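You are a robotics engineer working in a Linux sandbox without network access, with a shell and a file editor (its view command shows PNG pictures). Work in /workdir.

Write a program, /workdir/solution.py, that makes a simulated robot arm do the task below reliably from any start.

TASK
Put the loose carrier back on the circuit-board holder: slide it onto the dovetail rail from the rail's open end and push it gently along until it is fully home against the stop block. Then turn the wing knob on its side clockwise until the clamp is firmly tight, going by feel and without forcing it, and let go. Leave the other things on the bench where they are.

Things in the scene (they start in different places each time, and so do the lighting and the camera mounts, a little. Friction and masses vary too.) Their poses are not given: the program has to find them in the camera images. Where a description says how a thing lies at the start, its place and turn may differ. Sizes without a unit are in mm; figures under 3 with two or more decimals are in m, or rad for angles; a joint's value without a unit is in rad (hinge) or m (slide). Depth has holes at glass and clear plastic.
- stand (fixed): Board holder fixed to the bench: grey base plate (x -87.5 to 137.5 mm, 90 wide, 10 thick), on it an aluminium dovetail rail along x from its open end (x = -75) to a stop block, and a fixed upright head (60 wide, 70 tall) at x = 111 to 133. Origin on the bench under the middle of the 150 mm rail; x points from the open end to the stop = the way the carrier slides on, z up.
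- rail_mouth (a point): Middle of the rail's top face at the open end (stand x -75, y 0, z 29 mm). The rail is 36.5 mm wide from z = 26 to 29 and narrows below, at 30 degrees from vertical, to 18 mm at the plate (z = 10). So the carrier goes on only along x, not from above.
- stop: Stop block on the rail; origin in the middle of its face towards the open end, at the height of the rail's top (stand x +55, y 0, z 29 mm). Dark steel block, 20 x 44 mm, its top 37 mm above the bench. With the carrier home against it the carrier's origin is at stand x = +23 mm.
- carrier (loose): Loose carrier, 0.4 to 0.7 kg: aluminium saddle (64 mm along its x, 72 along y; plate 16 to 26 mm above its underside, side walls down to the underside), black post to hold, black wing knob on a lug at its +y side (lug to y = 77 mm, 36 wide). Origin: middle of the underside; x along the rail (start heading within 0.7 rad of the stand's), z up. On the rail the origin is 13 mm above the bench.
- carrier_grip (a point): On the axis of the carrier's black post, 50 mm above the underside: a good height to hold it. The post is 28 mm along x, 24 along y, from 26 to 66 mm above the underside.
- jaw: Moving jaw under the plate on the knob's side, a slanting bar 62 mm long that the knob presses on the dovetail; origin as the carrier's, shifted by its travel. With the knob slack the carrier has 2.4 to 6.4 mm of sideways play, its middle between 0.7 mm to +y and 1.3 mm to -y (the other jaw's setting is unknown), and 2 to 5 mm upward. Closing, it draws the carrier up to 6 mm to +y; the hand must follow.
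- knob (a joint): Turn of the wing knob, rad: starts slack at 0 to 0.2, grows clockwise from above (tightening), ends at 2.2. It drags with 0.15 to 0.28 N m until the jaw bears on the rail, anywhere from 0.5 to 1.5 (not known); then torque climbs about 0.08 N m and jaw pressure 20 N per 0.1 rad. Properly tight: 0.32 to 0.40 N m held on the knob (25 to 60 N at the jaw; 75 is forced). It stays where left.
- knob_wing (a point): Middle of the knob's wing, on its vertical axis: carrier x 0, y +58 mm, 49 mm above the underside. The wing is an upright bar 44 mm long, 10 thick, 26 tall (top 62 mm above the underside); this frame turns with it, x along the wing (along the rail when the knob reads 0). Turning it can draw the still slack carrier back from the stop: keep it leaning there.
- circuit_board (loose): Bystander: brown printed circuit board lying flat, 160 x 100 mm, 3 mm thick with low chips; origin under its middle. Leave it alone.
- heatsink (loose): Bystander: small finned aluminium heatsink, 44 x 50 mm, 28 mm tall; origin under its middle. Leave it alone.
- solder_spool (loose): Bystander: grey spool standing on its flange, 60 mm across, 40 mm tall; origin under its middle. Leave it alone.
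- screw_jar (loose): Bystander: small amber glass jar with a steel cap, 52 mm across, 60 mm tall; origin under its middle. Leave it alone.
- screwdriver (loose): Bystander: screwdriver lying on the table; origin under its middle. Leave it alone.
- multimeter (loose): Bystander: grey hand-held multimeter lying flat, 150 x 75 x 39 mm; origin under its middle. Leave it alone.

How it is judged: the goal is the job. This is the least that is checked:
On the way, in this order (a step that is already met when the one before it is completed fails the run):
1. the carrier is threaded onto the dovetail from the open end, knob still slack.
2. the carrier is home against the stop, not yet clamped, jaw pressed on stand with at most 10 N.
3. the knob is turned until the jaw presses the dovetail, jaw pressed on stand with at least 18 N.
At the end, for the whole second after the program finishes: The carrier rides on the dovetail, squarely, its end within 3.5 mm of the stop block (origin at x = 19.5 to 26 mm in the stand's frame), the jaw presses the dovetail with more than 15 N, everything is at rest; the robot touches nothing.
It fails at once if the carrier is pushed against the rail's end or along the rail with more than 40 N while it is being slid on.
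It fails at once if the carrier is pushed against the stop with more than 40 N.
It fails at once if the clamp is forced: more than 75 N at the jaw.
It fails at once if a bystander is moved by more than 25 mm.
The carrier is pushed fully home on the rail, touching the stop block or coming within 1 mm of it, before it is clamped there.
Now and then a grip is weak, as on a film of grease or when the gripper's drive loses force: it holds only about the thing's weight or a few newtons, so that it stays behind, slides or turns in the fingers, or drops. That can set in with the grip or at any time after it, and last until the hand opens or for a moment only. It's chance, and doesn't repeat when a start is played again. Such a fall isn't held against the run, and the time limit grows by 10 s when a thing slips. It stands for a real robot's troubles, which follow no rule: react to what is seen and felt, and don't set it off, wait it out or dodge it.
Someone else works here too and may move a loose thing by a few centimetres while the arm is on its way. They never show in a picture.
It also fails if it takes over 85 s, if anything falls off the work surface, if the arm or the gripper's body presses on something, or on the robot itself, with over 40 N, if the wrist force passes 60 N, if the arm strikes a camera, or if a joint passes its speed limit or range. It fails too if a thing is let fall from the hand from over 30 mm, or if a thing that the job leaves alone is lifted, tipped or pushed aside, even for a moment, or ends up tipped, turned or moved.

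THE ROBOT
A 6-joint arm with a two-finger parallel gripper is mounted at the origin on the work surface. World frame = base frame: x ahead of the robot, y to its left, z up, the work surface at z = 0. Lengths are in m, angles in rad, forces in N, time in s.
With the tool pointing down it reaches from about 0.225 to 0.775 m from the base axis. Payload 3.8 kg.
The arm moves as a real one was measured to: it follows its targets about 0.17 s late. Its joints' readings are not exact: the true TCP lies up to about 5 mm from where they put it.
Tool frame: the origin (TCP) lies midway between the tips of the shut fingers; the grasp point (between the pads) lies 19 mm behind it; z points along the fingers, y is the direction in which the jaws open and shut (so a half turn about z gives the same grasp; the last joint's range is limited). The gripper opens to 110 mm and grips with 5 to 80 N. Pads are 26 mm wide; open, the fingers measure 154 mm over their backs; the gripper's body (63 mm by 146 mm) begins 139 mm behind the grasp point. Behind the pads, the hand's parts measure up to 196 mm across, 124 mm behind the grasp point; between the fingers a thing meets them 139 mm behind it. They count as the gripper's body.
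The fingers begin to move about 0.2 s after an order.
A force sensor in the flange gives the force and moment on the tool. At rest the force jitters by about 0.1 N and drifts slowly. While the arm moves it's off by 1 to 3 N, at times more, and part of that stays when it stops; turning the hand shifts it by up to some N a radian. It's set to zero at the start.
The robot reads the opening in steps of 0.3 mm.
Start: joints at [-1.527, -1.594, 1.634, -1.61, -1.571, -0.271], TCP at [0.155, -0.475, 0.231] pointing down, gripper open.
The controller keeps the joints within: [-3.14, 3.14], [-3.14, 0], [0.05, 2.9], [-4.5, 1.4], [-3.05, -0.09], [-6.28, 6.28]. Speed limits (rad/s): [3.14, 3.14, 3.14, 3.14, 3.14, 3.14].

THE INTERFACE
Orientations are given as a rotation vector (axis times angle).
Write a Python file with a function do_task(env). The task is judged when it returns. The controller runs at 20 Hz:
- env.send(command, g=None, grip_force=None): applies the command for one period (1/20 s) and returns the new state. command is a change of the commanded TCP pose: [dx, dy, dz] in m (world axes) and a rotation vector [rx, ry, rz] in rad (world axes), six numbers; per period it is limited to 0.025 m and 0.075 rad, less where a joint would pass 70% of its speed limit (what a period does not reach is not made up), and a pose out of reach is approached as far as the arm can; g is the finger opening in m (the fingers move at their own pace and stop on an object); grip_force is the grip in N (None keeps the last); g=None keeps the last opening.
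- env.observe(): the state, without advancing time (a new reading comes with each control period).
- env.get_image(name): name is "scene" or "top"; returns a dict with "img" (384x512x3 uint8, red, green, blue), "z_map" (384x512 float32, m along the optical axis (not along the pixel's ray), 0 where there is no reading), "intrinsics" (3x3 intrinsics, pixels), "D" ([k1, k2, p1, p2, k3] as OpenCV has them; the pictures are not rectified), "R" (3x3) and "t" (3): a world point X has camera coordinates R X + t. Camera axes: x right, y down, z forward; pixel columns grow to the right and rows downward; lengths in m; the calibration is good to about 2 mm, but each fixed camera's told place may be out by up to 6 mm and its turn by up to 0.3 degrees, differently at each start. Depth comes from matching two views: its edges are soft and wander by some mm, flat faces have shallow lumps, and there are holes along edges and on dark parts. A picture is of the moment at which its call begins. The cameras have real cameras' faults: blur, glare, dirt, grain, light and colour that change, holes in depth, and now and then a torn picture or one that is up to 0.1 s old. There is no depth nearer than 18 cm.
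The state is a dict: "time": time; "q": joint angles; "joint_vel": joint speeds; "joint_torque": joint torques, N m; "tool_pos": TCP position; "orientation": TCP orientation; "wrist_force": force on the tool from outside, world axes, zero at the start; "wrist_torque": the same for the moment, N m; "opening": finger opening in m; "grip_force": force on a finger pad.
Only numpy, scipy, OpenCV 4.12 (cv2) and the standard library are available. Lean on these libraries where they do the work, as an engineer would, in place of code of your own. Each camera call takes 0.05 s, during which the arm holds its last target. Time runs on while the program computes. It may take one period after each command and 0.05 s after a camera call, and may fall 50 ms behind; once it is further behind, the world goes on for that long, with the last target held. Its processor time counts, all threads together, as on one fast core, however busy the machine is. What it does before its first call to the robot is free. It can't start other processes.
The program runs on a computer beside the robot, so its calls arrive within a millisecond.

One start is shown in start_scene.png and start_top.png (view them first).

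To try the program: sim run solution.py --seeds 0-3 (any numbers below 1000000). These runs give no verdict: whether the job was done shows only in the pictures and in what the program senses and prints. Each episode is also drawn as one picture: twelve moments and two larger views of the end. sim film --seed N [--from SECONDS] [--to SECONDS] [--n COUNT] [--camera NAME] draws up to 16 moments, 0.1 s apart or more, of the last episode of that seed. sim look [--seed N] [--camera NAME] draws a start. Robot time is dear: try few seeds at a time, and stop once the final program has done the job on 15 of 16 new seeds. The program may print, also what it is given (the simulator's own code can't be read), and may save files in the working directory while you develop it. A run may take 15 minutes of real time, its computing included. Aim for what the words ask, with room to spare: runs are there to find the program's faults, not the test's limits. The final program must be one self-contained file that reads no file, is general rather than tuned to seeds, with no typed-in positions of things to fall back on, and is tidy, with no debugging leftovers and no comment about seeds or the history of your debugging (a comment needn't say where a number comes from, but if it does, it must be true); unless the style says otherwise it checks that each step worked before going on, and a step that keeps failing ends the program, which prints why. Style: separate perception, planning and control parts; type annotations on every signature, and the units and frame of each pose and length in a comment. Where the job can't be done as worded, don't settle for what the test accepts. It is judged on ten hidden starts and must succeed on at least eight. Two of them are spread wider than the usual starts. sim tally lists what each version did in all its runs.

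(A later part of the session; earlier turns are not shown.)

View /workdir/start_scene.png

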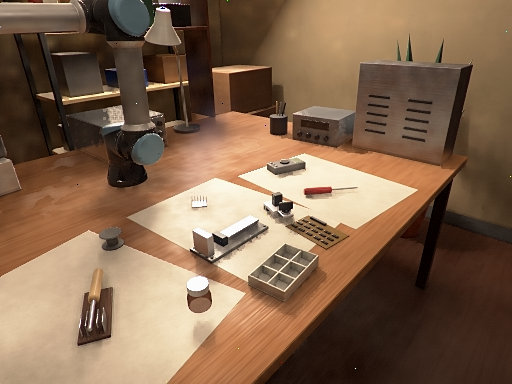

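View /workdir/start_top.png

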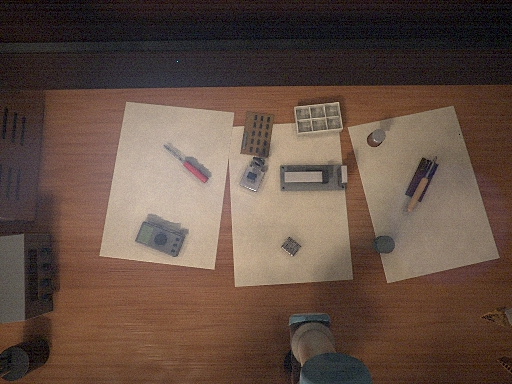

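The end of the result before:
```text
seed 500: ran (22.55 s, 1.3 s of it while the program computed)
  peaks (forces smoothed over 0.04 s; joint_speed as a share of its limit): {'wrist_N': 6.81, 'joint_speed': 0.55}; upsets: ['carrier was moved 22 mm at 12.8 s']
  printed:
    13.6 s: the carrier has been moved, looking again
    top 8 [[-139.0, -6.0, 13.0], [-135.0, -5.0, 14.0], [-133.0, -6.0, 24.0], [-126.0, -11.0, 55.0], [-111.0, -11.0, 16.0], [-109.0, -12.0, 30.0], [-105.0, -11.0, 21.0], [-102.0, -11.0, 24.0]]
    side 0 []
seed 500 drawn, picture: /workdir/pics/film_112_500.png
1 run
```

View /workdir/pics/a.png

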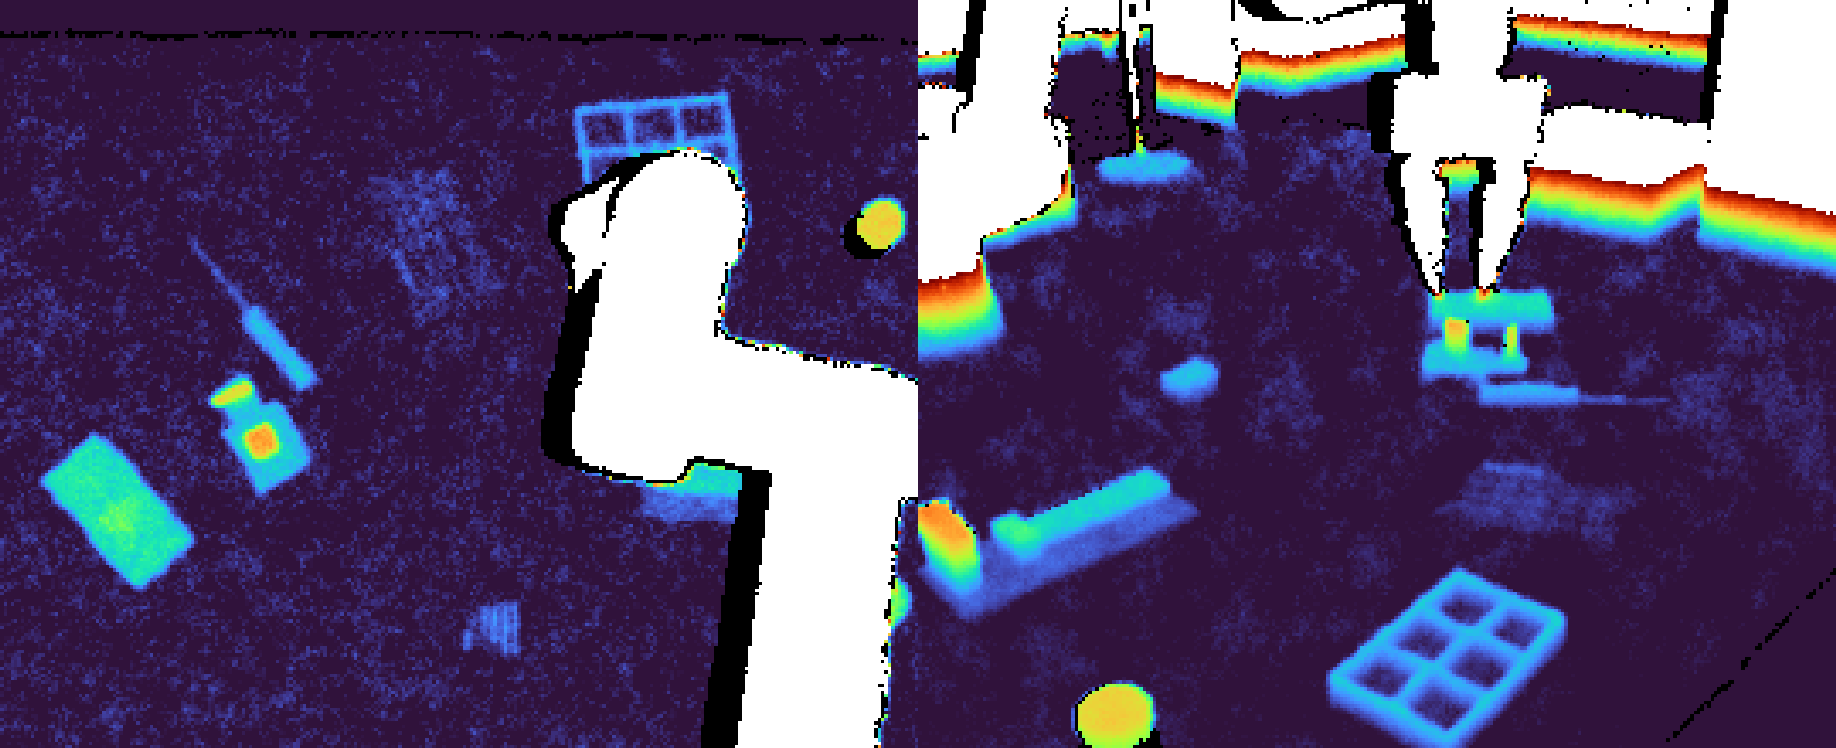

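```bash
cd /workdir && wc -l p*.py && cat p1_perc.py
```

```bash
cd /workdir && cat p0_head.py p2_plan.py
```

```bash
cd /workdir && cat p4_task.py
```

```bash
cd /workdir && cat p3_ctrl.py; cat f_500.py | tail -30; cat lane2.py
```

```text
  108 p0_head.py
  268 p1_perc.py
   92 p2_plan.py
  233 p3_ctrl.py
  387 p4_task.py
    9 pl.py
   15 plot.py
 1112 total
# ======================================================================================
# Perception
# ======================================================================================

MAP_LOW = np.array([0.10, -0.70])   # corner of the height map (the arm's reach ahead), m, world
MAP_CELL = 0.006                    # m
MAP_SHAPE = (124, 234)              # cells along world x and y
ABOVE_THINGS = 0.095                # m above the bench; what is higher is the arm or furniture
GOOD_MATCH, FAIR_MATCH = 0.7, 0.5   # shares of a shape's pixels that must agree


@dataclass(frozen=True)
class Fit:
    """A shape matched to a depth picture."""
    pose: Pose
    match: float  # share of the shape's unhidden pixels whose depth agrees
    seen: float   # share of the shape's pixels that are not hidden


class Camera:
    """A fixed depth camera; its told pose is corrected on the bench and on the stand."""

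    def __init__(self, env: Any, name: str, frames: int) -> None:
        self.env, self.name = env, name
        shot = env.get_image(name)
        self.intrinsics = np.asarray(shot["intrinsics"], float)
        self.distortion = np.asarray(shot["D"], float)
        self.rot = np.asarray(shot["R"], float)               # world axes -> camera axes
        self.centre = -self.rot.T @ np.asarray(shot["t"])     # m, world
        rows, cols = shot["z_map"].shape
        pixels = np.dstack(np.meshgrid(np.arange(cols), np.arange(rows))).astype(np.float32)
        flat = cv2.undistortPoints(pixels.reshape(-1, 1, 2), self.intrinsics, self.distortion)
        self.rays = np.dstack([flat.reshape(rows, cols, 2), np.ones((rows, cols), np.float32)])
        self.depth = np.zeros((rows, cols), np.float32)       # m along the optical axis, 0 = none
        self.capture(frames)
        self._level()

    def capture(self, frames: int) -> None:
        """Take a fresh depth picture: the per-pixel median of several, holes left out."""
        stack = np.sort([self.env.get_image(self.name)["z_map"] for _ in range(frames)], axis=0)
        holes = (stack <= 0).sum(axis=0)
        middle = np.stack([(holes + frames - 1) // 2, (holes + frames) // 2]).clip(0, frames - 1)
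        self.depth = np.take_along_axis(stack, middle, axis=0).mean(axis=0)

    def points(self, step: int = 1, crisp: bool = False) -> Array:
        """The picture's readings as points (n, 3), m, world; crisp leaves out depth edges."""
        depth, rays = self.depth[::step, ::step], self.rays[::step, ::step]
        cloud = cv2.transform(rays * depth[..., None], np.column_stack([self.rot.T, self.centre]))
        if crisp:
            spread = cv2.morphologyEx(depth, cv2.MORPH_GRADIENT, np.ones((3, 3)))
            return cloud[(depth > 0) & (spread < 0.03)]
        return cloud[depth > 0]

    def _level(self) -> None:
        """Tilt and lift the camera's pose so that the bench comes out at z = 0."""
        pts = self.points(3)
        pts = pts[(pts[:, 0] > 0.25) & (np.hypot(pts[:, 0], pts[:, 1]) < 0.8)]
        design = np.column_stack([pts[:, :2], np.ones(len(pts))])
        plane = np.zeros(3)
        for band in (0.025, 0.012, 0.006, 0.004):
            near = np.abs(pts[:, 2] - (design * plane).sum(axis=1)) < band
            plane = least_squares(design[near], pts[near, 2])
        self.rot = self.rot @ Rotation.from_rotvec([-plane[1], plane[0], 0.0]).as_matrix().T
        self.centre = self.centre - [0.0, 0.0, plane @ [self.centre[0], self.centre[1], 1.0]]

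    def align(self, seen: Pose, true: Pose) -> None:
        """Shift the camera's pose so that what it saw at one pose lies at the other (world)."""
        self.centre = self.centre + (true.pos - seen.pos) * [1.0, 1.0, 0.0]

    def height_map(self) -> Array:
        """Height (m) of the highest reading in each map cell; 0 where nothing is seen."""
        pts = self.points()
        pts = pts[(pts[:, 2] > -0.02) & (pts[:, 2] < ABOVE_THINGS)]
        cells = np.floor((pts[:, :2] - MAP_LOW) / MAP_CELL + 0.5).astype(int)
        inside = np.all((cells >= 0) & (cells < MAP_SHAPE), axis=1)
        heights = np.full(MAP_SHAPE, -1.0, np.float32)
        np.maximum.at(heights, tuple(cells[inside].T), pts[inside, 2].astype(np.float32))
        return np.where(heights < -0.5, cv2.dilate(heights, np.ones((3, 3))), heights).clip(0)

    def _window(self, boxes: Array, pose: Pose) -> tuple[slice, slice]:
        """The rows and columns of the picture around a shape."""
        low, high = boxes[:, 0::2].min(axis=0) - 0.015, boxes[:, 1::2].max(axis=0) + 0.015
        corners = np.array([pose.point(x, y, z) for x in (low[0], high[0])
                            for y in (low[1], high[1]) for z in (0.0, high[2])])
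        pixels = cv2.projectPoints(corners, cv2.Rodrigues(self.rot)[0], -self.rot @ self.centre,
                                   self.intrinsics, self.distortion)[0].reshape(-1, 2)
        size = self.depth.shape[::-1]
        first = np.clip(pixels.min(axis=0), 0, np.subtract(size, 8)).astype(int)
        last = np.clip(pixels.max(axis=0), first + 8, size).astype(int)
        return slice(first[1], last[1]), slice(first[0], last[0])

    def fit(self, boxes: Array, guess: Pose, rounds: int = 8) -> Fit:
        """Refine the place and yaw of a shape by comparing its rendered depth with the picture."""
        window = self._window(boxes, guess)
        depth = self.depth[window]
        rays = self.rays[window] @ self.rot.astype(np.float32)
        fine = cv2.resize(rays, None, fx=2, fy=2, interpolation=cv2.INTER_LINEAR)
        drop = -rays[..., 2]
        measured = self.centre[2] - depth * drop  # heights, m
        usable = (depth > 0) & (measured < ABOVE_THINGS)

        def heights(pose: Pose) -> Array:
            image = cv2.resize(cast_rays(boxes, pose, self.centre, fine), depth.shape[::-1],
                               interpolation=cv2.INTER_AREA)
            return self.centre[2] - cv2.GaussianBlur(image, (0, 0), 0.7) * drop

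        pose = guess
        steps = np.array([0.002, 0.002, 0.002 / np.abs(boxes[:, :4]).max()])  # m, m, rad
        for scale in np.geomspace(0.03, 0.006, rounds):  # m of height error that still counts
            model = heights(pose)
            slopes = [(heights(pose.shifted(x, y, 0.0, turn))
                       - heights(pose.shifted(-x, -y, 0.0, -turn)))[usable] / 2
                      for x, y, turn in np.diag(steps)]
            error = (measured - model)[usable]
            weight = 1 / np.sqrt(1 + (error / scale) ** 2)
            design = np.column_stack(slopes + [np.full(error.shape, 0.002)])
            change = least_squares(design * weight[:, None], error * weight)
            x, y, turn = np.clip(change[:3], -2, 2) * steps
            pose = pose.shifted(x, y, 0.0, turn)
        model = heights(pose)
        shape = model > pose.pos[2] + 0.015
        agree = (np.abs(measured - model) < 0.007) & shape & usable
        return Fit(pose, agree.sum() / max((shape & usable).sum(), 1),
                   (shape & usable).sum() / max(shape.sum(), 1))


def least_squares(design: Array, values: Array) -> Array:
    """Solve design @ x = values in the least-squares sense; zeros if there are too few rows."""
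    if len(design) < design.shape[1]:
        return np.zeros(design.shape[1])
    return cv2.solve(design.astype(float), values.astype(float)[:, None],
                     flags=cv2.DECOMP_SVD | cv2.DECOMP_NORMAL)[1].ravel()


def cast_rays(boxes: Array, pose: Pose, origin: Array, rays: Array) -> Array:
    """Depth (m) at which rays (world axes) from origin (m, world) meet the boxes or the bench."""
    start = pose.local(origin)
    turned = cv2.transform(rays, yaw_matrix(-pose.yaw)).reshape(-1, 3)
    inverse = 1 / (np.ascontiguousarray(turned.T) + np.float32(1e-9))
    depth = np.float32(-origin[2]) * inverse[2]
    for box in boxes:
        a = (box[0::2] - start).astype(np.float32)[:, None] * inverse
        b = (box[1::2] - start).astype(np.float32)[:, None] * inverse
        enter, leave = np.minimum(a, b).max(axis=0), np.maximum(a, b).min(axis=0)
        depth = np.where((enter <= leave) & (enter < depth), enter, depth)
    return depth.reshape(rays.shape[:2])


def map_points() -> Array:
    """Centres of the height map's cells (rows, columns, 3), m, world, on the bench."""
    rows, cols = np.indices(MAP_SHAPE)
    return np.dstack([MAP_LOW[0] + rows * MAP_CELL, MAP_LOW[1] + cols * MAP_CELL, 0.0 * rows])


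def footprint(boxes: Array, local: Array, margin: float = 0.0) -> Array:
    """Height (m) of the shape, grown sideways by margin (m), over points (..., 3) of its frame."""
    x, y = local[..., 0], local[..., 1]
    height = np.zeros(x.shape, np.float32)
    for x0, x1, y0, y1, _, top in boxes:
        inside = (x > x0 - margin) & (x < x1 + margin) & (y > y0 - margin) & (y < y1 + margin)
        height[inside] = np.maximum(height[inside], top)
    return height


def search(heights: Array, boxes: Array, yaws: Array, allowed: Array) -> Pose:
    """The pose (world) among the yaws (rad) and allowed cells where the shape fits the map best."""
    half = int(np.hypot(np.abs(boxes[:, :2]).max(), np.abs(boxes[:, 2:4]).max()) / MAP_CELL) + 3
    offsets = np.arange(-half, half + 1) * MAP_CELL
    grid = np.dstack(np.meshgrid(offsets, offsets, [0.0], indexing="ij"))
    rows, cols = np.nonzero(allowed)
    if len(rows) == 0:
        raise TaskError("the place to look at is out of the arm's reach")
    crop = np.s_[max(rows.min() - half, 0):rows.max() + half + 1,
                 max(cols.min() - half, 0):cols.max() + half + 1]
    known = heights[crop].astype(np.float32)
    best_gain, best = -np.inf, None
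    for yaw in yaws:
        local = grid @ yaw_matrix(yaw)
        template = footprint(boxes, local)
        rim = (footprint(boxes, local, 0.010) > 0).astype(np.float32)
        gain = (cv2.filter2D(known, -1, 2 * template, borderType=cv2.BORDER_CONSTANT)
                - cv2.filter2D(known ** 2, -1, rim, borderType=cv2.BORDER_CONSTANT)
                - (template ** 2).sum())
        gain[~allowed[crop]] = -np.inf
        cell = np.unravel_index(np.argmax(gain), gain.shape)
        if gain[cell] > best_gain:
            place = MAP_LOW + np.add(cell, [crop[0].start, crop[1].start]) * MAP_CELL
            best_gain, best = gain[cell], Pose(np.append(place, 0.0), float(yaw))
    return best


class Vision:
    """Finds the stand, the carrier and the obstacles with the top and the side camera."""

    def __init__(self, env: Any) -> None:
        self.top = Camera(env, "top", 5)
        self.side = Camera(env, "scene", 5)
        self.cells = map_points()
        radius = np.hypot(self.cells[..., 0], self.cells[..., 1])
        self.reachable = (radius > 0.225) & (radius < 0.775)
        self.stand_from_top: Optional[Pose] = None
        self.carrier_from_side: Optional[Fit] = None

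    def refresh(self) -> None:
        """Take new pictures with both cameras."""
        self.top.capture(5)
        self.side.capture(5)

    def find_stand(self) -> Pose:
        """The stand's pose (world), as far as the cameras can tell it."""
        guess = search(self.top.height_map(), STAND_BOXES, np.arange(-np.pi, np.pi, 0.2),
                       self.reachable)
        top = self.top.fit(STAND_BOXES, guess, rounds=10)
        if top.match < GOOD_MATCH:
            raise TaskError(f"the stand is not seen (match {top.match:.2f})")
        self.stand_from_top = stand = top.pose
        side = self.side.fit(STAND_BOXES, top.pose)
        if side.match > GOOD_MATCH:
            stand = top.pose.towards(side.pose, 0.5)
            self.side.align(side.pose, top.pose)
        return stand

    def calibrate(self, stand: Pose) -> None:
        """Shift both cameras to agree with the stand's pose (world) as the hand has felt it."""
        self.top.align(self.stand_from_top, stand)
        self.side.align(self.stand_from_top, stand)
        self.stand_from_top = stand

    def find_carrier(self, stand: Pose) -> Pose:
        """The carrier's pose (world) in the last pictures, on the bench or on the stand."""
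        heights, local = self.top.height_map(), stand.local(self.cells)
        under = footprint(STAND_BOXES, local, MAP_CELL)
        heights[(under > 0) & (heights < under + 0.006)] = 0.0
        yaws = stand.yaw + np.arange(-1.6, 1.7, 0.2)
        on_bench = search(heights, CARRIER_BOXES, yaws, self.reachable)
        over_stand = ((np.abs(local[..., 1]) < 0.05) & (local[..., 0] < HOME_X + 0.01)
                      & (local[..., 0] > PLATE_END_X - SADDLE_HALF))
        raised = search(heights, CARRIER_BOXES + [0, 0, 0, 0, PLATE_Z, PLATE_Z], yaws[4:-4],
                        over_stand)
        guesses = [on_bench, raised.at_height(RIDE_Z / 2), raised.at_height(RIDE_Z)]
        top = max((self.top.fit(CARRIER_BOXES, guess) for guess in guesses),
                  key=lambda fit: fit.match)
        if top.match < FAIR_MATCH or top.seen < 0.7:
            raise TaskError(f"no upright carrier is seen (match {top.match:.2f})")
        self.carrier_from_side = side = self.side.fit(CARRIER_BOXES, top.pose)
        if side.match > GOOD_MATCH and np.linalg.norm(side.pose.pos - top.pose.pos) < 0.012:
            return top.pose.towards(side.pose, 0.4)
        return top.pose

    def carrier_has_moved(self) -> bool:
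        """Look from the side, under the hand, whether the carrier has left where it was found."""
        before = self.carrier_from_side
        self.side.capture(5)
        now = self.side.fit(CARRIER_BOXES, before.pose, rounds=6)
        if min(before.seen, now.seen) < 0.5 or before.match < FAIR_MATCH:
            return False
        return bool(np.linalg.norm(now.pose.pos - before.pose.pos) > 0.004
                    or abs(now.pose.yaw - before.pose.yaw) > 0.15
                    or now.match < before.match - 0.2)

    def obstacles(self, carrier: Pose) -> Array:
        """Points (n, 3), m, world, on whatever stands on the bench besides the carrier."""
        pts = np.vstack([self.top.points(), self.side.points(crisp=True)])
        pts = pts[(pts[:, 2] > 0.012) & (pts[:, 2] < ABOVE_THINGS)]
        pts = pts[np.hypot(pts[:, 0], pts[:, 1]) < 0.9]
        return pts[footprint(CARRIER_BOXES, carrier.local(pts), 0.014) == 0]
```

```text
"""Slide the loose carrier onto the dovetail rail, push it home and tighten its wing knob.

Units are m, rad, N and s throughout. Frames:
  world    the robot's base frame as its joint readings give it; z up, bench at z = 0
  stand    origin on the bench under the rail's middle, x towards the stop block
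  carrier  origin in the middle of its underside, x along the rail, knob at +y
The hand always points down. Its yaw is that of the frame whose y axis the jaws move along.
"""
from __future__ import annotations

from dataclasses import dataclass
from typing import Any, Callable, Optional

import cv2
import numpy as np
from scipy.spatial.transform import Rotation

Array = np.ndarray

# ======================================================================================
# Geometry
# ======================================================================================

# Shapes as boxes (x0, x1, y0, y1, z0, z1), m, each in its own thing's frame.
STAND_BOXES = 1e-3 * np.array([
    [-87.5, 137.5, -45, 45, 0, 10],      # base plate
    [-75, 75, -11, 11, 10, 21],          # rail, neck
    [-75, 75, -18.25, 18.25, 21, 29],    # rail, top
    [55, 75, -22, 22, 10, 37],           # stop block
    [111, 133, -30, 30, 10, 70]])        # head
CARRIER_BOXES = 1e-3 * np.array([
    [-32, 32, -36, 36, 16, 26],          # plate
    [-32, 32, -36, -20, 0, 16],          # side wall
    [-32, 32, 20, 36, 0, 16],            # side wall
    [-18, 18, 36, 77, 8, 26],            # lug
    [-14, 14, -12, 12, 26, 66],          # post
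    [-11, 11, 47, 69, 26, 36],           # knob's hub
    [-22, 22, 53, 63, 36, 62]])          # knob's wing

# Places along the stand's x, m.
PLATE_END_X = -0.0875
MOUTH_X = -0.075
HEAD_X = 0.122
HOME_X = 0.023                      # carrier's origin against the stop
SADDLE_HALF = 0.032                 # from the carrier's origin to its ends
# Heights of the carrier's underside above the bench, m.
PLATE_Z = 0.010
RIDE_Z = 0.013
# Widths between the jaws, m.
HEAD_WIDTH, RAIL_WIDTH, POST_WIDTH, WING_WIDTH = 0.022, 0.0365, 0.024, 0.010
KNOB_Y = 0.058                      # knob's axis, m, carrier frame


class TaskError(Exception):
    """A step that did not work; the text says why."""


class Blocked(TaskError):
    """The job cannot be done without moving a thing that is to be left alone."""


def wrap(angle: float) -> float:
    """The same angle (rad) within -pi..pi."""
    return float((angle + np.pi) % (2 * np.pi) - np.pi)


def yaw_matrix(yaw: float) -> Array:
    """3x3 turn by yaw (rad) about z."""
    c, s = np.cos(yaw), np.sin(yaw)
    return np.array([[c, -s, 0.0], [s, c, 0.0], [0.0, 0.0, 1.0]])


@dataclass(frozen=True)
class Pose:
    """An upright frame in the world."""
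    pos: Array  # origin, m, world
    yaw: float  # turn of its x axis about world z, rad

    def vector(self, x: float, y: float, z: float) -> Array:
        """A vector of this frame in world axes."""
        return yaw_matrix(self.yaw) @ np.array([x, y, z])

    def point(self, x: float, y: float, z: float) -> Array:
        """A point of this frame (m) in the world (m)."""
        return self.pos + self.vector(x, y, z)

    def local_vector(self, vectors: Array) -> Array:
        """World vectors (..., 3) in this frame's axes."""
        return vectors @ yaw_matrix(self.yaw)

    def local(self, points: Array) -> Array:
        """World points (..., 3), m, in this frame, m."""
        return self.local_vector(points - self.pos)

    def shifted(self, x: float = 0.0, y: float = 0.0, z: float = 0.0, turn: float = 0.0) -> Pose:
        """This frame moved along its own axes (m) and turned (rad)."""
        return Pose(self.point(x, y, z), self.yaw + turn)

    def at_height(self, z: float) -> Pose:
        """This frame at another world z (m)."""
        return Pose(np.array([self.pos[0], self.pos[1], z]), self.yaw)

    def towards(self, other: Pose, share: float) -> Pose:
        """The pose a share (0..1) of the way to another."""
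        return Pose(self.pos + share * (other.pos - self.pos),
                    self.yaw + share * (other.yaw - self.yaw))


# ======================================================================================
# Planning
# ======================================================================================

HOVER_Z = 0.098         # TCP above everything on the bench, m, world
POST_TCP_Z = 0.035      # TCP when holding the post, m above the carrier's underside
WING_TCP_Z = 0.043      # TCP when holding the wing, m above the carrier's underside
LOW_CARRY = 0.022       # carrier's underside when nothing is in its way, m above the bench
STAGING_X = -0.140      # carrier's origin when clear of the stand, m, stand frame
ENTRY_X = MOUTH_X - SADDLE_HALF - 0.0055  # the same, its front over the plate but short of the rail
STRAY_POINTS = 4        # so few depth readings in a place are noise, not a thing
WING_START = 0.1        # middle of the knob's starting range, rad clockwise
KNOB_TRAVEL = 1.9       # most that the hand turns the knob, rad
WIND_UP = 0.2           # most that the pads give before the knob follows a reversal, rad
MOST_DRAG = 0.28        # most torque that the slack knob takes, N m
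TORQUE_PER_RAD = 0.7    # climb of the torque with the hand's turn once the jaw bears, N m/rad
TORQUE_PER_NEWTON = 0.08 / 20   # knob torque per force at the jaw, N m/N
# Where to offer the carrier to the rail, in turn: stand y and lift above its riding height, m.
ENTRY_OFFSETS = 1e-3 * np.array([[-1.0, 0.8], [0.3, 0.8], [-2.2, 0.8], [-1.0, 1.9], [-1.0, 0.0]])


def unwound(pose: Pose, hand_yaw: float) -> Pose:
    """The pose with the yaw (rad) that leaves the last joint room for the knob's clockwise turn."""
    middle = hand_yaw + 0.8
    return Pose(pose.pos, middle + wrap(pose.yaw - middle))


def out_of_view(hand: Pose) -> Pose:
    """A hand pose (world) swung about the base, so that the top camera sees what was under it."""
    swing = np.clip(np.arctan2(hand.pos[1], hand.pos[0]) + 1.25, 0.0, 0.6)
    return Pose(yaw_matrix(-swing) @ hand.at_height(max(hand.pos[2], 0.14)).pos, hand.yaw)


def lies_on_stand(stand: Pose, place: Array) -> bool:
    """Whether a carrier with its origin at place (m, world) reaches over the base plate."""
    x, y, _ = stand.local(place)
    return bool(abs(y) < 0.07 and PLATE_END_X - SADDLE_HALF - 0.003 < x < HEAD_X)


def rides_on_rail(stand: Pose, carrier: Pose) -> bool:
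    """Whether a carrier (world) is far enough on the rail to lie level by itself."""
    x, y, _ = stand.local(carrier.pos)
    return bool(MOUTH_X + 0.004 < x < HEAD_X and abs(y) < 0.01
                and abs(wrap(carrier.yaw - stand.yaw)) < 0.25)


def carry_height(start: Pose, goal: Pose, obstacles: Array) -> float:
    """Lowest safe height (m) of the carrier's underside on the straight way between two poses."""
    swept = np.zeros(len(obstacles), bool)
    for share in np.linspace(0.0, 1.0, 25):
        swept |= footprint(CARRIER_BOXES[[0, 3]], start.towards(goal, share).local(obstacles),
                           0.012) > 0
    tops = np.sort(obstacles[swept, 2])
    if len(tops) <= STRAY_POINTS:
        return LOW_CARRY
    return max(float(tops[-STRAY_POINTS - 1]) + 0.018, 0.042)  # thin fins read lower than they are


def is_taken(stand: Pose, x: float, obstacles: Array, margin: float) -> bool:
    """Whether a loose thing stands within margin (m) of a carrier at x (m, stand frame)."""
    loose = obstacles[footprint(STAND_BOXES, stand.local(obstacles), 0.012) == 0]
    under = footprint(CARRIER_BOXES, stand.shifted(x).local(loose), margin) > 0
    return bool(under.sum() > STRAY_POINTS)


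@dataclass(frozen=True)
class Bite:
    """A point on the knob's torque curve, and the end of the turn that follows from it."""
    turn: float    # rad clockwise
    torque: float  # N m at that turn
    drag: float    # N m before the jaw bore

    @property
    def tight_torque(self) -> float:
        """Torque (N m) for 40 N at the jaw, kept well inside 0.32..0.40 N m."""
        return float(np.clip(self.drag + 40 * TORQUE_PER_NEWTON, 0.35, 0.38))

    @property
    def tight_turn(self) -> float:
        """Turn (rad) at which that torque is expected at rest, where it reads a little lower."""
        more = (self.tight_torque - self.torque) / TORQUE_PER_RAD
        return self.turn + float(np.clip(more + 0.025, 0.02, 0.15))


def latest_bite(turns: Array, torques: Array) -> Bite:
    """The newest torque (N m) against turn (rad), with the level a little earlier as the drag."""
    behind = turns[-1] - turns
    earlier = (behind > 0.2) & (behind < 0.7) & (turns > turns[0] + WIND_UP)
    drag = np.median(torques[earlier]) if earlier.sum() >= 3 else MOST_DRAG
    return Bite(float(turns[-5:].mean()), float(torques[-5:].mean()), float(drag))
```

```text
# ======================================================================================
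# The job
# ======================================================================================

POST_OPENING = 0.042    # clears the post and, with the finger's back, the wing, m
WING_OPENING = 0.030    # clears the wing and, with the finger's back, the post, m
# Leans on the knob, N, stand x and y. The first keeps the slack carrier flat on its fixed jaw, so
# that the knob's drag does not twist it in its play; the second pushes it against the stop.
FLAT_LEAN = np.array([3.5, 14.0])
HOME_LEAN = np.array([11.0, 3.0])
NO_LEAN = np.zeros(2)


class Job:
    """The steps of the task, each with its check, and the retries."""

    def __init__(self, env: Any) -> None:
        self.arm = Arm(env)
        self.vision = Vision(env)
        self.stand = Pose(np.zeros(3), 0.0)  # world; set by locate_stand()
        self.pictures_fresh = True           # whether nothing has been handled since the last look
        self.grip_lost = False               # whether the last failure was one of the grip
        self.unloaded = 0                    # periods in a row without the carrier's weight
        self.way_back: Optional[Pose] = None  # TCP (world) over free bench, if the lane is taken
        self.loose_until = 0.0               # turn at which the clamp proved still loose, rad
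        self.knob_turn = WING_START          # rad clockwise from along the rail

    def run(self) -> None:
        """Do the whole task."""
        self.retry("locating the stand", self.locate_stand, self.clear_stand, 3)
        self.retry("mounting the carrier", self.mount_carrier, self.abandon_carrier, 5)
        knob = self.let_go_at_home()
        zeros = self.sweep_sensor(knob)
        self.retry("tightening the knob", lambda: self.tighten(knob, zeros), self.abandon_knob, 4)
        self.arm.rise()
        self.arm.wait(0.3)

    def retry(self, name: str, attempt: Callable[[], None], tidy: Callable[[], None],
              tries: int) -> None:
        """Run a step, tidying up after each failure, until it works or the tries are spent."""
        for _ in range(tries):
            try:
                return attempt()
            except TaskError as error:
                print(f"{self.arm.state['time']:.1f} s, {name}: {error}")
                self.grip_lost = isinstance(error, GripLost)
                tidy()
                if isinstance(error, Blocked):
                    raise
        raise TaskError(f"{name} failed {tries} times")

    def along_rail(self) -> Array:
        """The TCP's position in the stand's frame, m."""
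        return self.stand.local(self.arm.pose.pos)

    # ---- the stand

    def locate_stand(self) -> None:
        """See the stand, then feel its head and its rail: the cameras alone are too coarse."""
        if not self.pictures_fresh:
            self.vision.refresh()
        self.pictures_fresh = False
        stand = unwound(self.vision.find_stand(), self.arm.target.yaw)
        across_head = stand.shifted(HEAD_X, 0.0, 0.055, np.pi / 2)
        head = self.feel(across_head, HEAD_WIDTH, 0.075, "the head")
        stand = stand.shifted(x=stand.local(head)[0] - HEAD_X)
        across_rail = stand.shifted(MOUTH_X + 0.018, 0.0, 0.019)
        rail = self.feel(across_rail, RAIL_WIDTH, 0.036, "the rail")
        self.stand = stand.shifted(y=stand.local(rail)[1])
        self.vision.calibrate(self.stand)
        self.pictures_fresh = True

    def feel(self, at: Pose, width: float, clear_z: float, what: str) -> Array:
        """Pinch a part of the stand at a TCP pose (world), coming down slowly from clear_z (m).

        Returns the middle (m, world) of the part, whose width (m) is known.
        """
        arm, opening = self.arm, width + 0.030
        arm.step(arm.target, opening, FIRM_GRIP)
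        arm.move(at.at_height(HOVER_Z), 0.45, settle=0.0)
        arm.move(at.at_height(clear_z + 0.002), 0.25, settle=0.2)
        arm.tare(2)
        arm.move_guarded(at, 0.022, 6.0, f"reaching for {what}")
        arm.tare(3)
        middle = arm.pinch(width, what)
        arm.open(opening)
        arm.rise()
        return middle

    def clear_stand(self) -> None:
        """After a failed touch, take the hand off the stand and out of the picture."""
        self.arm.open(0.07)
        self.arm.rise()
        self.arm.move(out_of_view(self.arm.target))

    # ---- the carrier

    def mount_carrier(self) -> None:
        """Take the carrier from wherever it lies and bring it home on the rail."""
        carrier = self.grasp_carrier()
        if lies_on_stand(self.stand, carrier.pos) and not rides_on_rail(self.stand, carrier):
            self.set_down()  # it lies tilted, and so it would sit in the hand
            self.arm.open(POST_OPENING)
            self.arm.rise()
            carrier = self.grasp_carrier()
        if rides_on_rail(self.stand, carrier):
            self.arm.tare()
        else:
            self.carry_to_mouth(carrier)
            self.thread(self.feel_plate())
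        self.slide_home()

    def hover_over_carrier(self) -> Pose:
        """Bring the open hand above the carrier, check it is still there; its pose (world)."""
        arm = self.arm
        arm.step(arm.target, POST_OPENING, FIRM_GRIP)
        for _ in range(3):
            if not self.pictures_fresh:
                arm.move(out_of_view(arm.target), 0.4)
                self.vision.refresh()
            self.pictures_fresh = False
            carrier = self.vision.find_carrier(self.stand)
            if rides_on_rail(self.stand, carrier):
                carrier = Pose(carrier.pos, self.stand.yaw).at_height(RIDE_Z)
            arm.move(carrier.at_height(HOVER_Z), 0.4)
            if not self.vision.carrier_has_moved():
                return carrier
            print(f"{arm.state['time']:.1f} s: the carrier has been moved, looking again")
        raise TaskError("the carrier does not stay where it is seen")

    def grasp_carrier(self) -> Pose:
        """Grip the post across the carrier's y, which centres it; return its pose (world)."""
        arm, carrier = self.arm, self.hover_over_carrier()
        arm.tare(2)
        arm.move(carrier.shifted(z=0.076), 0.15, settle=0.1)
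        arm.move_guarded(carrier.shifted(z=POST_TCP_Z), 0.022, 6.0, "reaching for the post")
        arm.tare()
        arm.grip(POST_WIDTH, "the post")
        return carrier

    def carry_to_mouth(self, carrier: Pose) -> None:
        """Lift the carrier from its pose (world), weigh it, and bring it before the rail."""
        arm, obstacles = self.arm, self.vision.obstacles(carrier)
        blocked = Blocked("a thing stands where the carrier must be to meet the rail")
        if is_taken(self.stand, ENTRY_X, obstacles, -0.002):
            raise blocked
        lane_taken = is_taken(self.stand, STAGING_X, obstacles, 0.012)
        staging = self.stand.shifted(ENTRY_X if lane_taken else STAGING_X, ENTRY_OFFSETS[0, 0])
        height = POST_TCP_Z + carry_height(carrier, staging, obstacles)
        self.way_back = carrier.at_height(height) if lane_taken else None
        unloaded = arm.zero[2]
        arm.move(arm.target.at_height(height), 0.08)
        arm.tare()
        if unloaded - arm.zero[2] < 2.0:
            raise GripLost("the carrier stayed behind")

        def dragging() -> bool:
            return bool(np.linalg.norm(arm.force()[:2]) > 1.4)

        if not arm.move(staging.at_height(height), 0.15, settle=0.1, stop=dragging):
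            raise GripLost("the carrier drags")
        entry = self.stand.shifted(ENTRY_X, ENTRY_OFFSETS[0, 0], POST_TCP_Z + PLATE_Z + 0.008)
        arm.tare(3)
        try:
            arm.move_guarded(staging.at_height(entry.pos[2]), 0.015, 6.0, "lowering the carrier")
        except TaskError as error:
            if not isinstance(error, GripLost) and is_taken(self.stand, ENTRY_X, obstacles, 0.008):
                raise blocked from error
            raise
        arm.move_guarded(entry, 0.03, 6.0, "bringing the carrier over the plate")

    def feel_plate(self) -> float:
        """Touch the carrier's front on the base plate; return the TCP's z (m) for riding."""
        expected = POST_TCP_Z + PLATE_Z
        touch = self.arm.touch_down(expected - 0.004, 0.006)
        if touch is None or touch > expected + 0.004:
            raise TaskError("the carrier does not meet the base plate where it should")
        return touch + RIDE_Z - PLATE_Z

    def thread(self, ride_z: float) -> None:
        """Offer the carrier to the rail's mouth until it goes on; ride_z is the TCP's z (m)."""
        arm = self.arm
        x, hanging = self.along_rail()[0], arm.zero[2]

        def butts() -> bool:
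            self.check_weight()
            return bool(self.stand.local_vector(arm.force())[0] < -6.0)

        for y, lift in ENTRY_OFFSETS:
            start = self.stand.shifted(x, y, ride_z + lift)
            arm.move(start, 0.03, settle=0.35)
            start = Pose(2 * start.pos - arm.pose.pos, start.yaw)  # makes up for the arm's sag
            arm.move(start, 0.03, settle=0.1)
            arm.tare(3)
            if arm.zero[2] - hanging > 3.0:
                raise GripLost("the carrier has sunk in the fingers")
            inside = start.shifted(x=MOUTH_X - SADDLE_HALF + 0.009 - x)
            if arm.move(inside, 0.010, settle=0.1, stop=butts):
                return
            x = self.along_rail()[0] - 0.003
            print(f"{arm.state['time']:.1f} s: the carrier butts against the rail's end")
            arm.move(start.shifted(x=x - self.stand.local(start.pos)[0]), 0.03, settle=0.1)
        raise TaskError("the carrier does not go onto the rail")

    def check_weight(self) -> None:
        """Raise GripLost if the carrier's weight has left the hand since the last tare."""
        self.unloaded = self.unloaded + 1 if self.arm.force()[2] > 3.0 else 0
        if self.unloaded >= 5:
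            raise GripLost("the carrier has sunk in the fingers")

    def slide_home(self) -> None:
        """Push the carrier along, giving way sideways and up, until it bears on the stop."""
        arm, push, pressed = self.arm, 10.0, 0
        for _ in range(round(16.0 / PERIOD)):
            force = self.stand.local_vector(arm.force())
            x = self.along_rail()[0]
            if x < MOUTH_X:
                self.check_weight()
            if x > HOME_X + 0.010:
                raise GripLost("the hand slides along the post")
            pressed = pressed + 1 if -force[0] > 0.8 * push else 0
            if pressed >= 6 and x > HOME_X - 0.006:
                return
            if pressed >= 30:
                break
            speed = np.interp(x, [HOME_X - 0.018, HOME_X - 0.007], [0.030, 0.007])
            lean = 2.5 if x > MOUTH_X else 0.0
            change = PERIOD * np.array([max(speed * (1 + force[0] / push), -0.005),
                                        1.5 * YIELD * (force[1] + lean),
                                        YIELD / 2 * beyond(force[2], 3.0)])
            if -force[0] > push / 2:  # the target must not run far ahead of a stopped hand
                change[0] = min(change[0], x + 0.003 - self.stand.local(arm.target.pos)[0])
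            arm.step(arm.target.shifted(*change))
        raise TaskError("the carrier sticks short of the stop")

    def set_down(self) -> None:
        """Draw the held carrier off the stand, if it is over it, and lower it onto the bench."""
        arm = self.arm
        if lies_on_stand(self.stand, arm.pose.pos):
            arm.tare(2)
            clear_x = STAGING_X if self.way_back is None else ENTRY_X
            back = self.stand.vector(clear_x - self.along_rail()[0], 0.0, 0.0)
            arm.move(Pose(arm.target.pos + back, arm.target.yaw), 0.03, settle=0.0,
                     stop=lambda: np.linalg.norm(arm.force()) > 20.0)
            if self.way_back is not None:
                arm.move(arm.target.at_height(self.way_back.pos[2]), 0.05)
                arm.move(self.way_back, 0.15)
        arm.wait(0.2)
        arm.touch_down(POST_TCP_Z - 0.002, 0.009)

    def abandon_carrier(self) -> None:
        """After a failure, leave the carrier standing on the rail or the bench, and lift off."""
        arm = self.arm
        arm.held_width = None
        arm.halt()

        def post_in_fingers() -> bool:
            return abs(arm.state["opening"] - POST_WIDTH) < 0.008

        if post_in_fingers() and not rides_on_rail(self.stand, arm.pose):
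            at_mouth = (lies_on_stand(self.stand, arm.pose.pos)
                        and arm.pose.pos[2] < POST_TCP_Z + LOW_CARRY)
            if at_mouth and self.grip_lost:  # a fresh grip is needed to draw it off the plate
                arm.open(POST_OPENING)
                arm.close(FIRM_GRIP)
            if post_in_fingers():
                self.set_down()
        arm.open(POST_OPENING)
        arm.rise()

    def let_go_at_home(self) -> Pose:
        """Ease off and release the post; return the TCP's pose (world) for holding the wing."""
        arm = self.arm
        _, y, _ = self.along_rail()
        arm.held_width = None
        arm.halt()
        arm.wait(0.2)
        arm.open(POST_OPENING)
        arm.rise()
        return self.stand.shifted(HOME_X, y + KNOB_Y, RIDE_Z + WING_TCP_Z)

    # ---- the knob

    def sweep_sensor(self, knob: Pose) -> Array:
        """Turn the free hand there and back above the knob, since turning shifts the sensor's zero.

        Returns the zero as polynomials (3, 4) in the clockwise turn (rad) from the knob's pose.
        """
        arm, above = self.arm, knob.at_height(HOVER_Z)
        arm.step(arm.target, WING_OPENING)
        arm.move(above, 0.25, settle=0.1)
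        turns, readings = [], []

        def note() -> bool:
            turns.append(knob.yaw - arm.pose.yaw)
            readings.append(arm.raw())
            return False

        arm.move(above.shifted(turn=-KNOB_TRAVEL), settle=0.1, stop=note)
        arm.move(above.shifted(turn=-self.knob_turn), settle=0.1, stop=note)
        return np.polyfit(turns, readings, 2)

    def tighten(self, knob: Pose, zeros: Array) -> None:
        """Grip the wing at its TCP pose (world), turn it until tight, and let go."""
        arm = self.arm
        start = knob.shifted(turn=-self.knob_turn)
        arm.move(start.shifted(z=0.025), 0.15, settle=0.15)
        arm.tare(2)
        arm.move_guarded(start, 0.022, 6.0, "reaching for the wing")
        drift = arm.average(8) - np.polyval(zeros, self.knob_turn)
        hold = KnobHold(arm, knob, zeros + np.outer([0, 0, 1], drift))
        arm.grip(WING_WIDTH, "the wing")
        try:
            hold.turn_to(max(hold.turn - 0.55, WING_START), FLAT_LEAN, 0.6)  # slackens, on a retry
            bite = self.close_jaw(hold)
            self.reseat(hold, bite)
            self.trim_torque(hold, bite)
        finally:
            self.knob_turn = hold.turn

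    def close_jaw(self, hold: KnobHold) -> Bite:
        """Turn until the torque has clearly climbed over the slack knob's drag."""
        for _ in range(12):
            hold.follow(FLAT_LEAN, 0.0)
        turns, torques, rate = [], [], 0.35
        while hold.turn < KNOB_TRAVEL:
            turns.append(hold.turn)
            torques.append(hold.follow(FLAT_LEAN, rate))
            bite = latest_bite(np.array(turns), np.array(torques))
            rise = bite.torque - bite.drag
            climbed = rise > 0.10 and bite.torque > 0.32 and bite.turn > self.loose_until
            if climbed or bite.torque > 0.41:
                return bite
            rate = float(np.interp(rise, [0.03, 0.06], [0.35, 0.14]))
        raise TaskError("the knob turns without getting tight")

    def reseat(self, hold: KnobHold, bite: Bite) -> None:
        """Ease the jaw, push the carrier home, since closing draws it back, and close again."""
        hold.turn_to(bite.turn - 0.28, HOME_LEAN, 0.5)
        for _ in range(6):
            hold.follow(HOME_LEAN, 0.0)
        hold.turn_to(bite.tight_turn - 0.04, HOME_LEAN, 0.35)
        for _ in range(8):
            hold.follow(NO_LEAN, 0.0)

    def trim_torque(self, hold: KnobHold, bite: Bite) -> None:
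        """Finish the turn and let go, which shows the true torque; correct it if it is off."""
        arm, turn = self.arm, bite.tight_turn
        for corrections_left in (3, 2, 1, 0):
            hold.turn_to(turn, NO_LEAN, 0.15)
            arm.wait(0.2)
            held = arm.average(8)[3]
            arm.open(WING_OPENING)
            zero = arm.average(10)[3]
            held -= zero
            report = f"the knob was held with {held:.3f} N m at {turn:.2f} rad"
            if max(0.33, bite.tight_torque - 0.028) < held < 0.40:
                print(f"{arm.state['time']:.1f} s: clamped, {report}")
                return
            if 0.2 < held < 0.31:
                self.loose_until = turn
            if held < 0.31 or not corrections_left:
                raise TaskError(report)
            print(f"{arm.state['time']:.1f} s: {report}, correcting")
            arm.grip(WING_WIDTH, "the wing")
            held = max(held, arm.average(4)[3] - zero)  # closing pulls a lagging wing round
            turn += min(0.7 * (bite.tight_torque - held) / TORQUE_PER_RAD, 0.1)
            if turn < hold.turn:  # the torque only shows when the knob was last turned clockwise
                hold.turn_to(turn - WIND_UP, NO_LEAN, 0.5)
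                hold.turn_to(turn - 0.04, NO_LEAN, 0.35)

    def abandon_knob(self) -> None:
        """After a failure, release the wing, so that the next grip cannot tighten it by closing."""
        self.arm.held_width = None
        self.arm.halt()
        self.arm.open(WING_OPENING)
        self.arm.move(self.arm.target.at_height(RIDE_Z + WING_TCP_Z + 0.030), 0.1, settle=0.1)
        self.knob_turn = max(self.knob_turn - 0.15, WING_START)


def do_task(env: Any) -> None:
    """Mount and clamp the carrier; print why if that cannot be done."""
    cv2.setNumThreads(1)
    try:
        Job(env).run()
    except TaskError as error:
        print(f"Giving up: {error}")
```

```text
# ======================================================================================
# Control
# ======================================================================================

PERIOD = 0.05           # s
LEVER = 0.335           # from the force sensor down to the fingertips, m
TURN_RATE = 1.45        # peak rate of the hand's free turns, rad/s
YIELD = 0.0004          # speed at which the hand gives way to a force, m/s per N
FIRM_GRIP = 60.0        # N
LIGHT_GRIP = 5.0        # N
WEAK_GRIP = 45.0        # a firm grip that reads less than this has failed, N


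class GripLost(TaskError):
    """The held thing has slipped or the grip has gone weak."""


class Arm:
    """The arm with its hand pointing down: smooth moves, guarded moves, gripping and feeling."""

    def __init__(self, env: Any) -> None:
        self.env = env
        self.state = env.observe()
        self.rotation = Rotation.from_rotvec(self.state["orientation"])  # commanded, world
        jaws = self.rotation.as_matrix()[:, 1]
        self.target = Pose(np.array(self.state["tool_pos"]),             # commanded TCP, world
                           wrap(np.arctan2(jaws[1], jaws[0]) - np.pi / 2))
        self.zero = np.zeros(4)                  # reading with nothing touched, as in raw()
        self.held_width: Optional[float] = None  # opening on the held thing, m

    @property
    def pose(self) -> Pose:
        """The TCP's pose (world) by the joints' readings."""
        jaws = Rotation.from_rotvec(self.state["orientation"]).as_matrix()[:, 1]
        lag = wrap(np.arctan2(jaws[1], jaws[0]) - np.pi / 2 - self.target.yaw)
        return Pose(np.array(self.state["tool_pos"]), self.target.yaw + lag)

    def raw(self) -> Array:
        """Force x, y, z (N, world) and moment about z (N m) on the hand, not zeroed.

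        The sideways forces come from the moments, which are far steadier than the force readings.
        """
        moment = self.state["wrist_torque"]
        return np.array([-moment[1] / LEVER, moment[0] / LEVER,
                         self.state["wrist_force"][2], moment[2]])

    def force(self) -> Array:
        """Force on the hand since the last tare, N, world."""
        return (self.raw() - self.zero)[:3]

    def average(self, periods: int) -> Array:
        """Hold still and return the mean of raw()."""
        readings = []
        for _ in range(periods):
            self.step(self.target)
            readings.append(self.raw())
        return np.mean(readings, axis=0)

    def tare(self, periods: int = 4) -> None:
        """Take the present load as zero."""
        self.zero = self.average(periods)

    def step(self, target: Pose, opening: Optional[float] = None,
             grip: Optional[float] = None) -> None:
        """Command a TCP pose (world), opening (m) and grip (N) for a period; watch the grip."""
        rotation = Rotation.from_matrix(yaw_matrix(target.yaw) @ np.diag([-1.0, 1.0, -1.0]))
        change = np.append(target.pos - self.target.pos,
                           (rotation * self.rotation.inv()).as_rotvec())
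        self.state = self.env.send(change, opening, grip)
        self.target, self.rotation = target, rotation
        if self.held_width is not None and (
                abs(self.state["opening"] - self.held_width) > 0.002
                or self.state["grip_force"] < WEAK_GRIP):
            self.held_width = None
            raise GripLost("the grip gave way")

    def wait(self, seconds: float) -> None:
        """Hold the commanded pose."""
        for _ in range(round(seconds / PERIOD)):
            self.step(self.target)

    def halt(self, offset: Array = np.zeros(3)) -> None:
        """Stop at an offset (m, world) from where the hand is now, without running out its lag.

        A commanded rise is never taken back: that could press a regripped thing into the bench.
        """
        here = Pose(self.pose.pos + offset, self.pose.yaw)
        here = here.at_height(max(here.pos[2], self.target.pos[2]))
        gap = max(np.linalg.norm(here.pos - self.target.pos) / 0.02,
                  abs(here.yaw - self.target.yaw) / 0.07)
        start, periods = self.target, int(gap) + 1
        for i in range(periods):
            self.step(start.towards(here, (i + 1) / periods))

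    def move(self, goal: Pose, speed: float = 0.35, settle: float = 0.3,
             stop: Optional[Callable[[], bool]] = None, recoil: float = 0.0) -> bool:
        """Go straight to a TCP pose (world) at a peak speed (m/s), then wait settle (s).

        Returns False if stop() ended the move; the hand then draws back by recoil (m).
        """
        start = self.target
        distance = float(np.linalg.norm(goal.pos - start.pos))
        cruise = max(distance / speed, abs(goal.yaw - start.yaw) / TURN_RATE, PERIOD)
        ramp = min(cruise, 0.05 + (0.7 * distance + 0.1 * abs(goal.yaw - start.yaw)) / cruise)
        rates = np.convolve(np.ones(int(np.ceil(cruise / PERIOD))),
                            np.ones(int(np.ceil(ramp / PERIOD))))
        shares = np.append(np.cumsum(rates) / rates.sum(), np.ones(round(settle / PERIOD)))
        for share in shares:
            self.step(start.towards(goal, share))
            if stop is not None and stop():
                self.halt((start.pos - goal.pos) * recoil / max(distance, 0.001))
                return False
        return True

    def move_guarded(self, goal: Pose, speed: float, limit: float, what: str) -> None:
        """Move as move() does; on a force over limit (N) draw back a little and give up."""
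        if not self.move(goal, speed, 0.25, lambda: np.linalg.norm(self.force()) > limit, 0.004):
            raise TaskError(f"the hand met something while {what}")

    def rise(self) -> None:
        """Go straight up to where the hand is clear of everything."""
        self.move(self.target.at_height(max(HOVER_Z, self.target.pos[2])), 0.3, settle=0.0)

    def open(self, opening: float) -> None:
        """Open the fingers to a width (m) and wait for them."""
        self.held_width = None
        self.step(self.target, opening)
        for _ in range(20):
            self.step(self.target)
            if abs(self.state["opening"] - opening) < 0.002:
                return
        raise TaskError("the fingers do not open")

    def close(self, grip: float) -> None:
        """Close the fingers with a force (N) and wait until they have stopped."""
        self.step(self.target, 0.0, grip)
        self.wait(0.3)
        for _ in range(20):
            before = self.state["opening"]
            self.wait(0.1)
            if abs(self.state["opening"] - before) < 0.0004:
                return

    def grip(self, width: float, what: str) -> None:
        """Grip a thing of a known width (m) firmly; from then on step() watches the grip."""
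        self.close(FIRM_GRIP)
        self.wait(0.1)
        opening = self.state["opening"]
        if self.state["grip_force"] < WEAK_GRIP:
            raise GripLost(f"the grip on {what} is weak")
        if not max(width - 0.008, 0.002) < opening < width + 0.002:
            raise TaskError(f"the fingers closed to {opening * 1e3:.1f} mm, not on {what}")
        self.held_width = opening

    def pinch(self, width: float, what: str) -> Array:
        """Close lightly on a fixed part of a known width (m); return its middle (m, world)."""
        self.close(LIGHT_GRIP)
        start, calm = self.target, 0
        for _ in range(60):
            push = start.local_vector(self.force())[1]
            slack = max(self.state["opening"] - width, 0.0) / 2
            middle = (start.local(self.pose.pos)[1] + slack * np.clip(push / LIGHT_GRIP, -1, 1)
                      + push / 15e3)
            calm = calm + 1 if abs(push) < 0.8 else 0
            if calm == 3:
                if abs(self.state["opening"] - width) < 0.004:
                    return start.point(0.0, middle, 0.0)
                break
            self.step(start.shifted(y=float(np.clip(middle, -0.02, 0.02))))
        raise TaskError(f"{what} is not felt between the fingers")

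    def touch_down(self, lowest: float, speed: float) -> Optional[float]:
        """Sink at speed (m/s) until the load is borne; return the TCP's z (m) at first touch.

        Returns None if nothing is met above the world z lowest (m).
        """
        self.tare()
        trace = []
        while self.pose.pos[2] > lowest:
            self.step(self.target.shifted(z=-speed * PERIOD))
            trace.append((self.force()[2], self.pose.pos[2]))
            if trace[-1][0] > 4.0:
                stop = self.target.at_height(max(self.pose.pos[2], self.target.pos[2]))
                for _ in range(2):
                    self.step(stop)
                    trace.append((self.force()[2], self.pose.pos[2]))
                forces, heights = np.array(trace[-8:]).T
                pressed = forces > 1.5
                if np.ptp(forces[pressed]) < 1.5:
                    return float(heights[pressed][0])
                return float(np.polyfit(forces[pressed], heights[pressed], 1)[1])
        return None


def beyond(value: float, band: float) -> float:
    """The part of a value that lies outside -band..band."""
    return float(value - np.clip(value, -band, band))


class KnobHold:
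    """The hand on the wing: it turns, follows the carrier sideways and reads the knob's torque."""

    def __init__(self, arm: Arm, knob: Pose, zeros: Array) -> None:
        self.arm = arm
        self.knob = knob    # TCP on the knob's axis, with the stand's yaw, world
        self.zeros = zeros  # the sensor's zero, as polynomials (3, 4) in the turn

    @property
    def turn(self) -> float:
        """The hand's clockwise turn from along the rail, rad."""
        return self.knob.yaw - self.arm.pose.yaw

    def follow(self, lean: Array, rate: float) -> float:
        """Lean (N, stand x and y) and turn clockwise (rad/s) for a period; the torque, N m."""
        arm, hand = self.arm, self.arm.pose
        load = arm.raw() - np.polyval(self.zeros, self.turn)
        force = self.knob.local_vector(load[:3])
        speeds = [*(YIELD * (force[:2] + lean)), YIELD / 2 * beyond(force[2], 3.0)]
        arm.step(Pose(arm.target.pos + self.knob.vector(*speeds) * PERIOD,
                      arm.target.yaw - rate * PERIOD))
        axis = hand.local(self.knob.pos)
        if np.linalg.norm(axis) > 0.008:
            raise GripLost("the hand slides on the wing")
        return float(load[3] - axis[0] * hand.local_vector(load[:3])[1])

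    def turn_to(self, turn: float, lean: Array, rate: float) -> None:
        """Bring the commanded turn to a value (rad) at a rate (rad/s), leaning as in follow()."""
        way = turn - (self.knob.yaw - self.arm.target.yaw)
        periods = round(abs(way) / rate / PERIOD)
        for _ in range(periods):
            self.follow(lean, way / periods / PERIOD)


        """After a failure, release the wing, so that the next grip cannot tighten it by closing."""
        self.arm.held_width = None
        self.arm.halt()
        self.arm.open(WING_OPENING)
        self.arm.move(self.arm.target.at_height(RIDE_Z + WING_TCP_Z + 0.030), 0.1, settle=0.1)
        self.knob_turn = max(self.knob_turn - 0.15, WING_START)


def do_task(env: Any) -> None:
    """Mount and clamp the carrier; print why if that cannot be done."""
    cv2.setNumThreads(1)
    try:
        Job(env).run()
    except TaskError as error:
        print(f"Giving up: {error}")


import pickle
class _Stop(Exception): pass
def _carry(s, carrier):
    pickle.dump(({c.name:(c.depth,c.rays,c.rot,c.centre) for c in (s.vision.top,s.vision.side)},s.stand.pos,s.stand.yaw,carrier.pos,carrier.yaw),open('s500.pkl','wb'))
    for n,p in (('top',s.vision.top.points()),('side',s.vision.side.points(crisp=True))):
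        p=p[(p[:,2]>.012)&(p[:,2]<ABOVE_THINGS)]; p=p[footprint(STAND_BOXES,s.stand.local(p),.012)==0]
        q=p[footprint(CARRIER_BOXES,s.stand.shifted(ENTRY_X).local(p),-.002)>0]; print(n,len(q),(s.stand.local(q)*1e3).round()[:12].tolist())
    raise _Stop
Job.carry_to_mouth=_carry
_do=do_task
def do_task(env):
    try: _do(env)
    except _Stop: pass
import pickle
from solution import *
class Env:
    def __init__(s,d): s.d=d; s.i=0
    def get_image(s,n): s.i+=1; return s.d[n][s.i%6]
for i in range(13):
    v=Vision(Env(pickle.load(open(f'data/d{i}.pkl','rb')))); s=v.find_stand(); v.calibrate(s); c=v.find_carrier(s); o=v.obstacles(c)
    print(i,is_taken(s,ENTRY_X,o,-.002),is_taken(s,ENTRY_X,o,.008),is_taken(s,STAGING_X,o,.012),round(carry_height(c,s.shifted(STAGING_X),o),3),round(carry_height(c,s.shifted(ENTRY_X),o),3))
```

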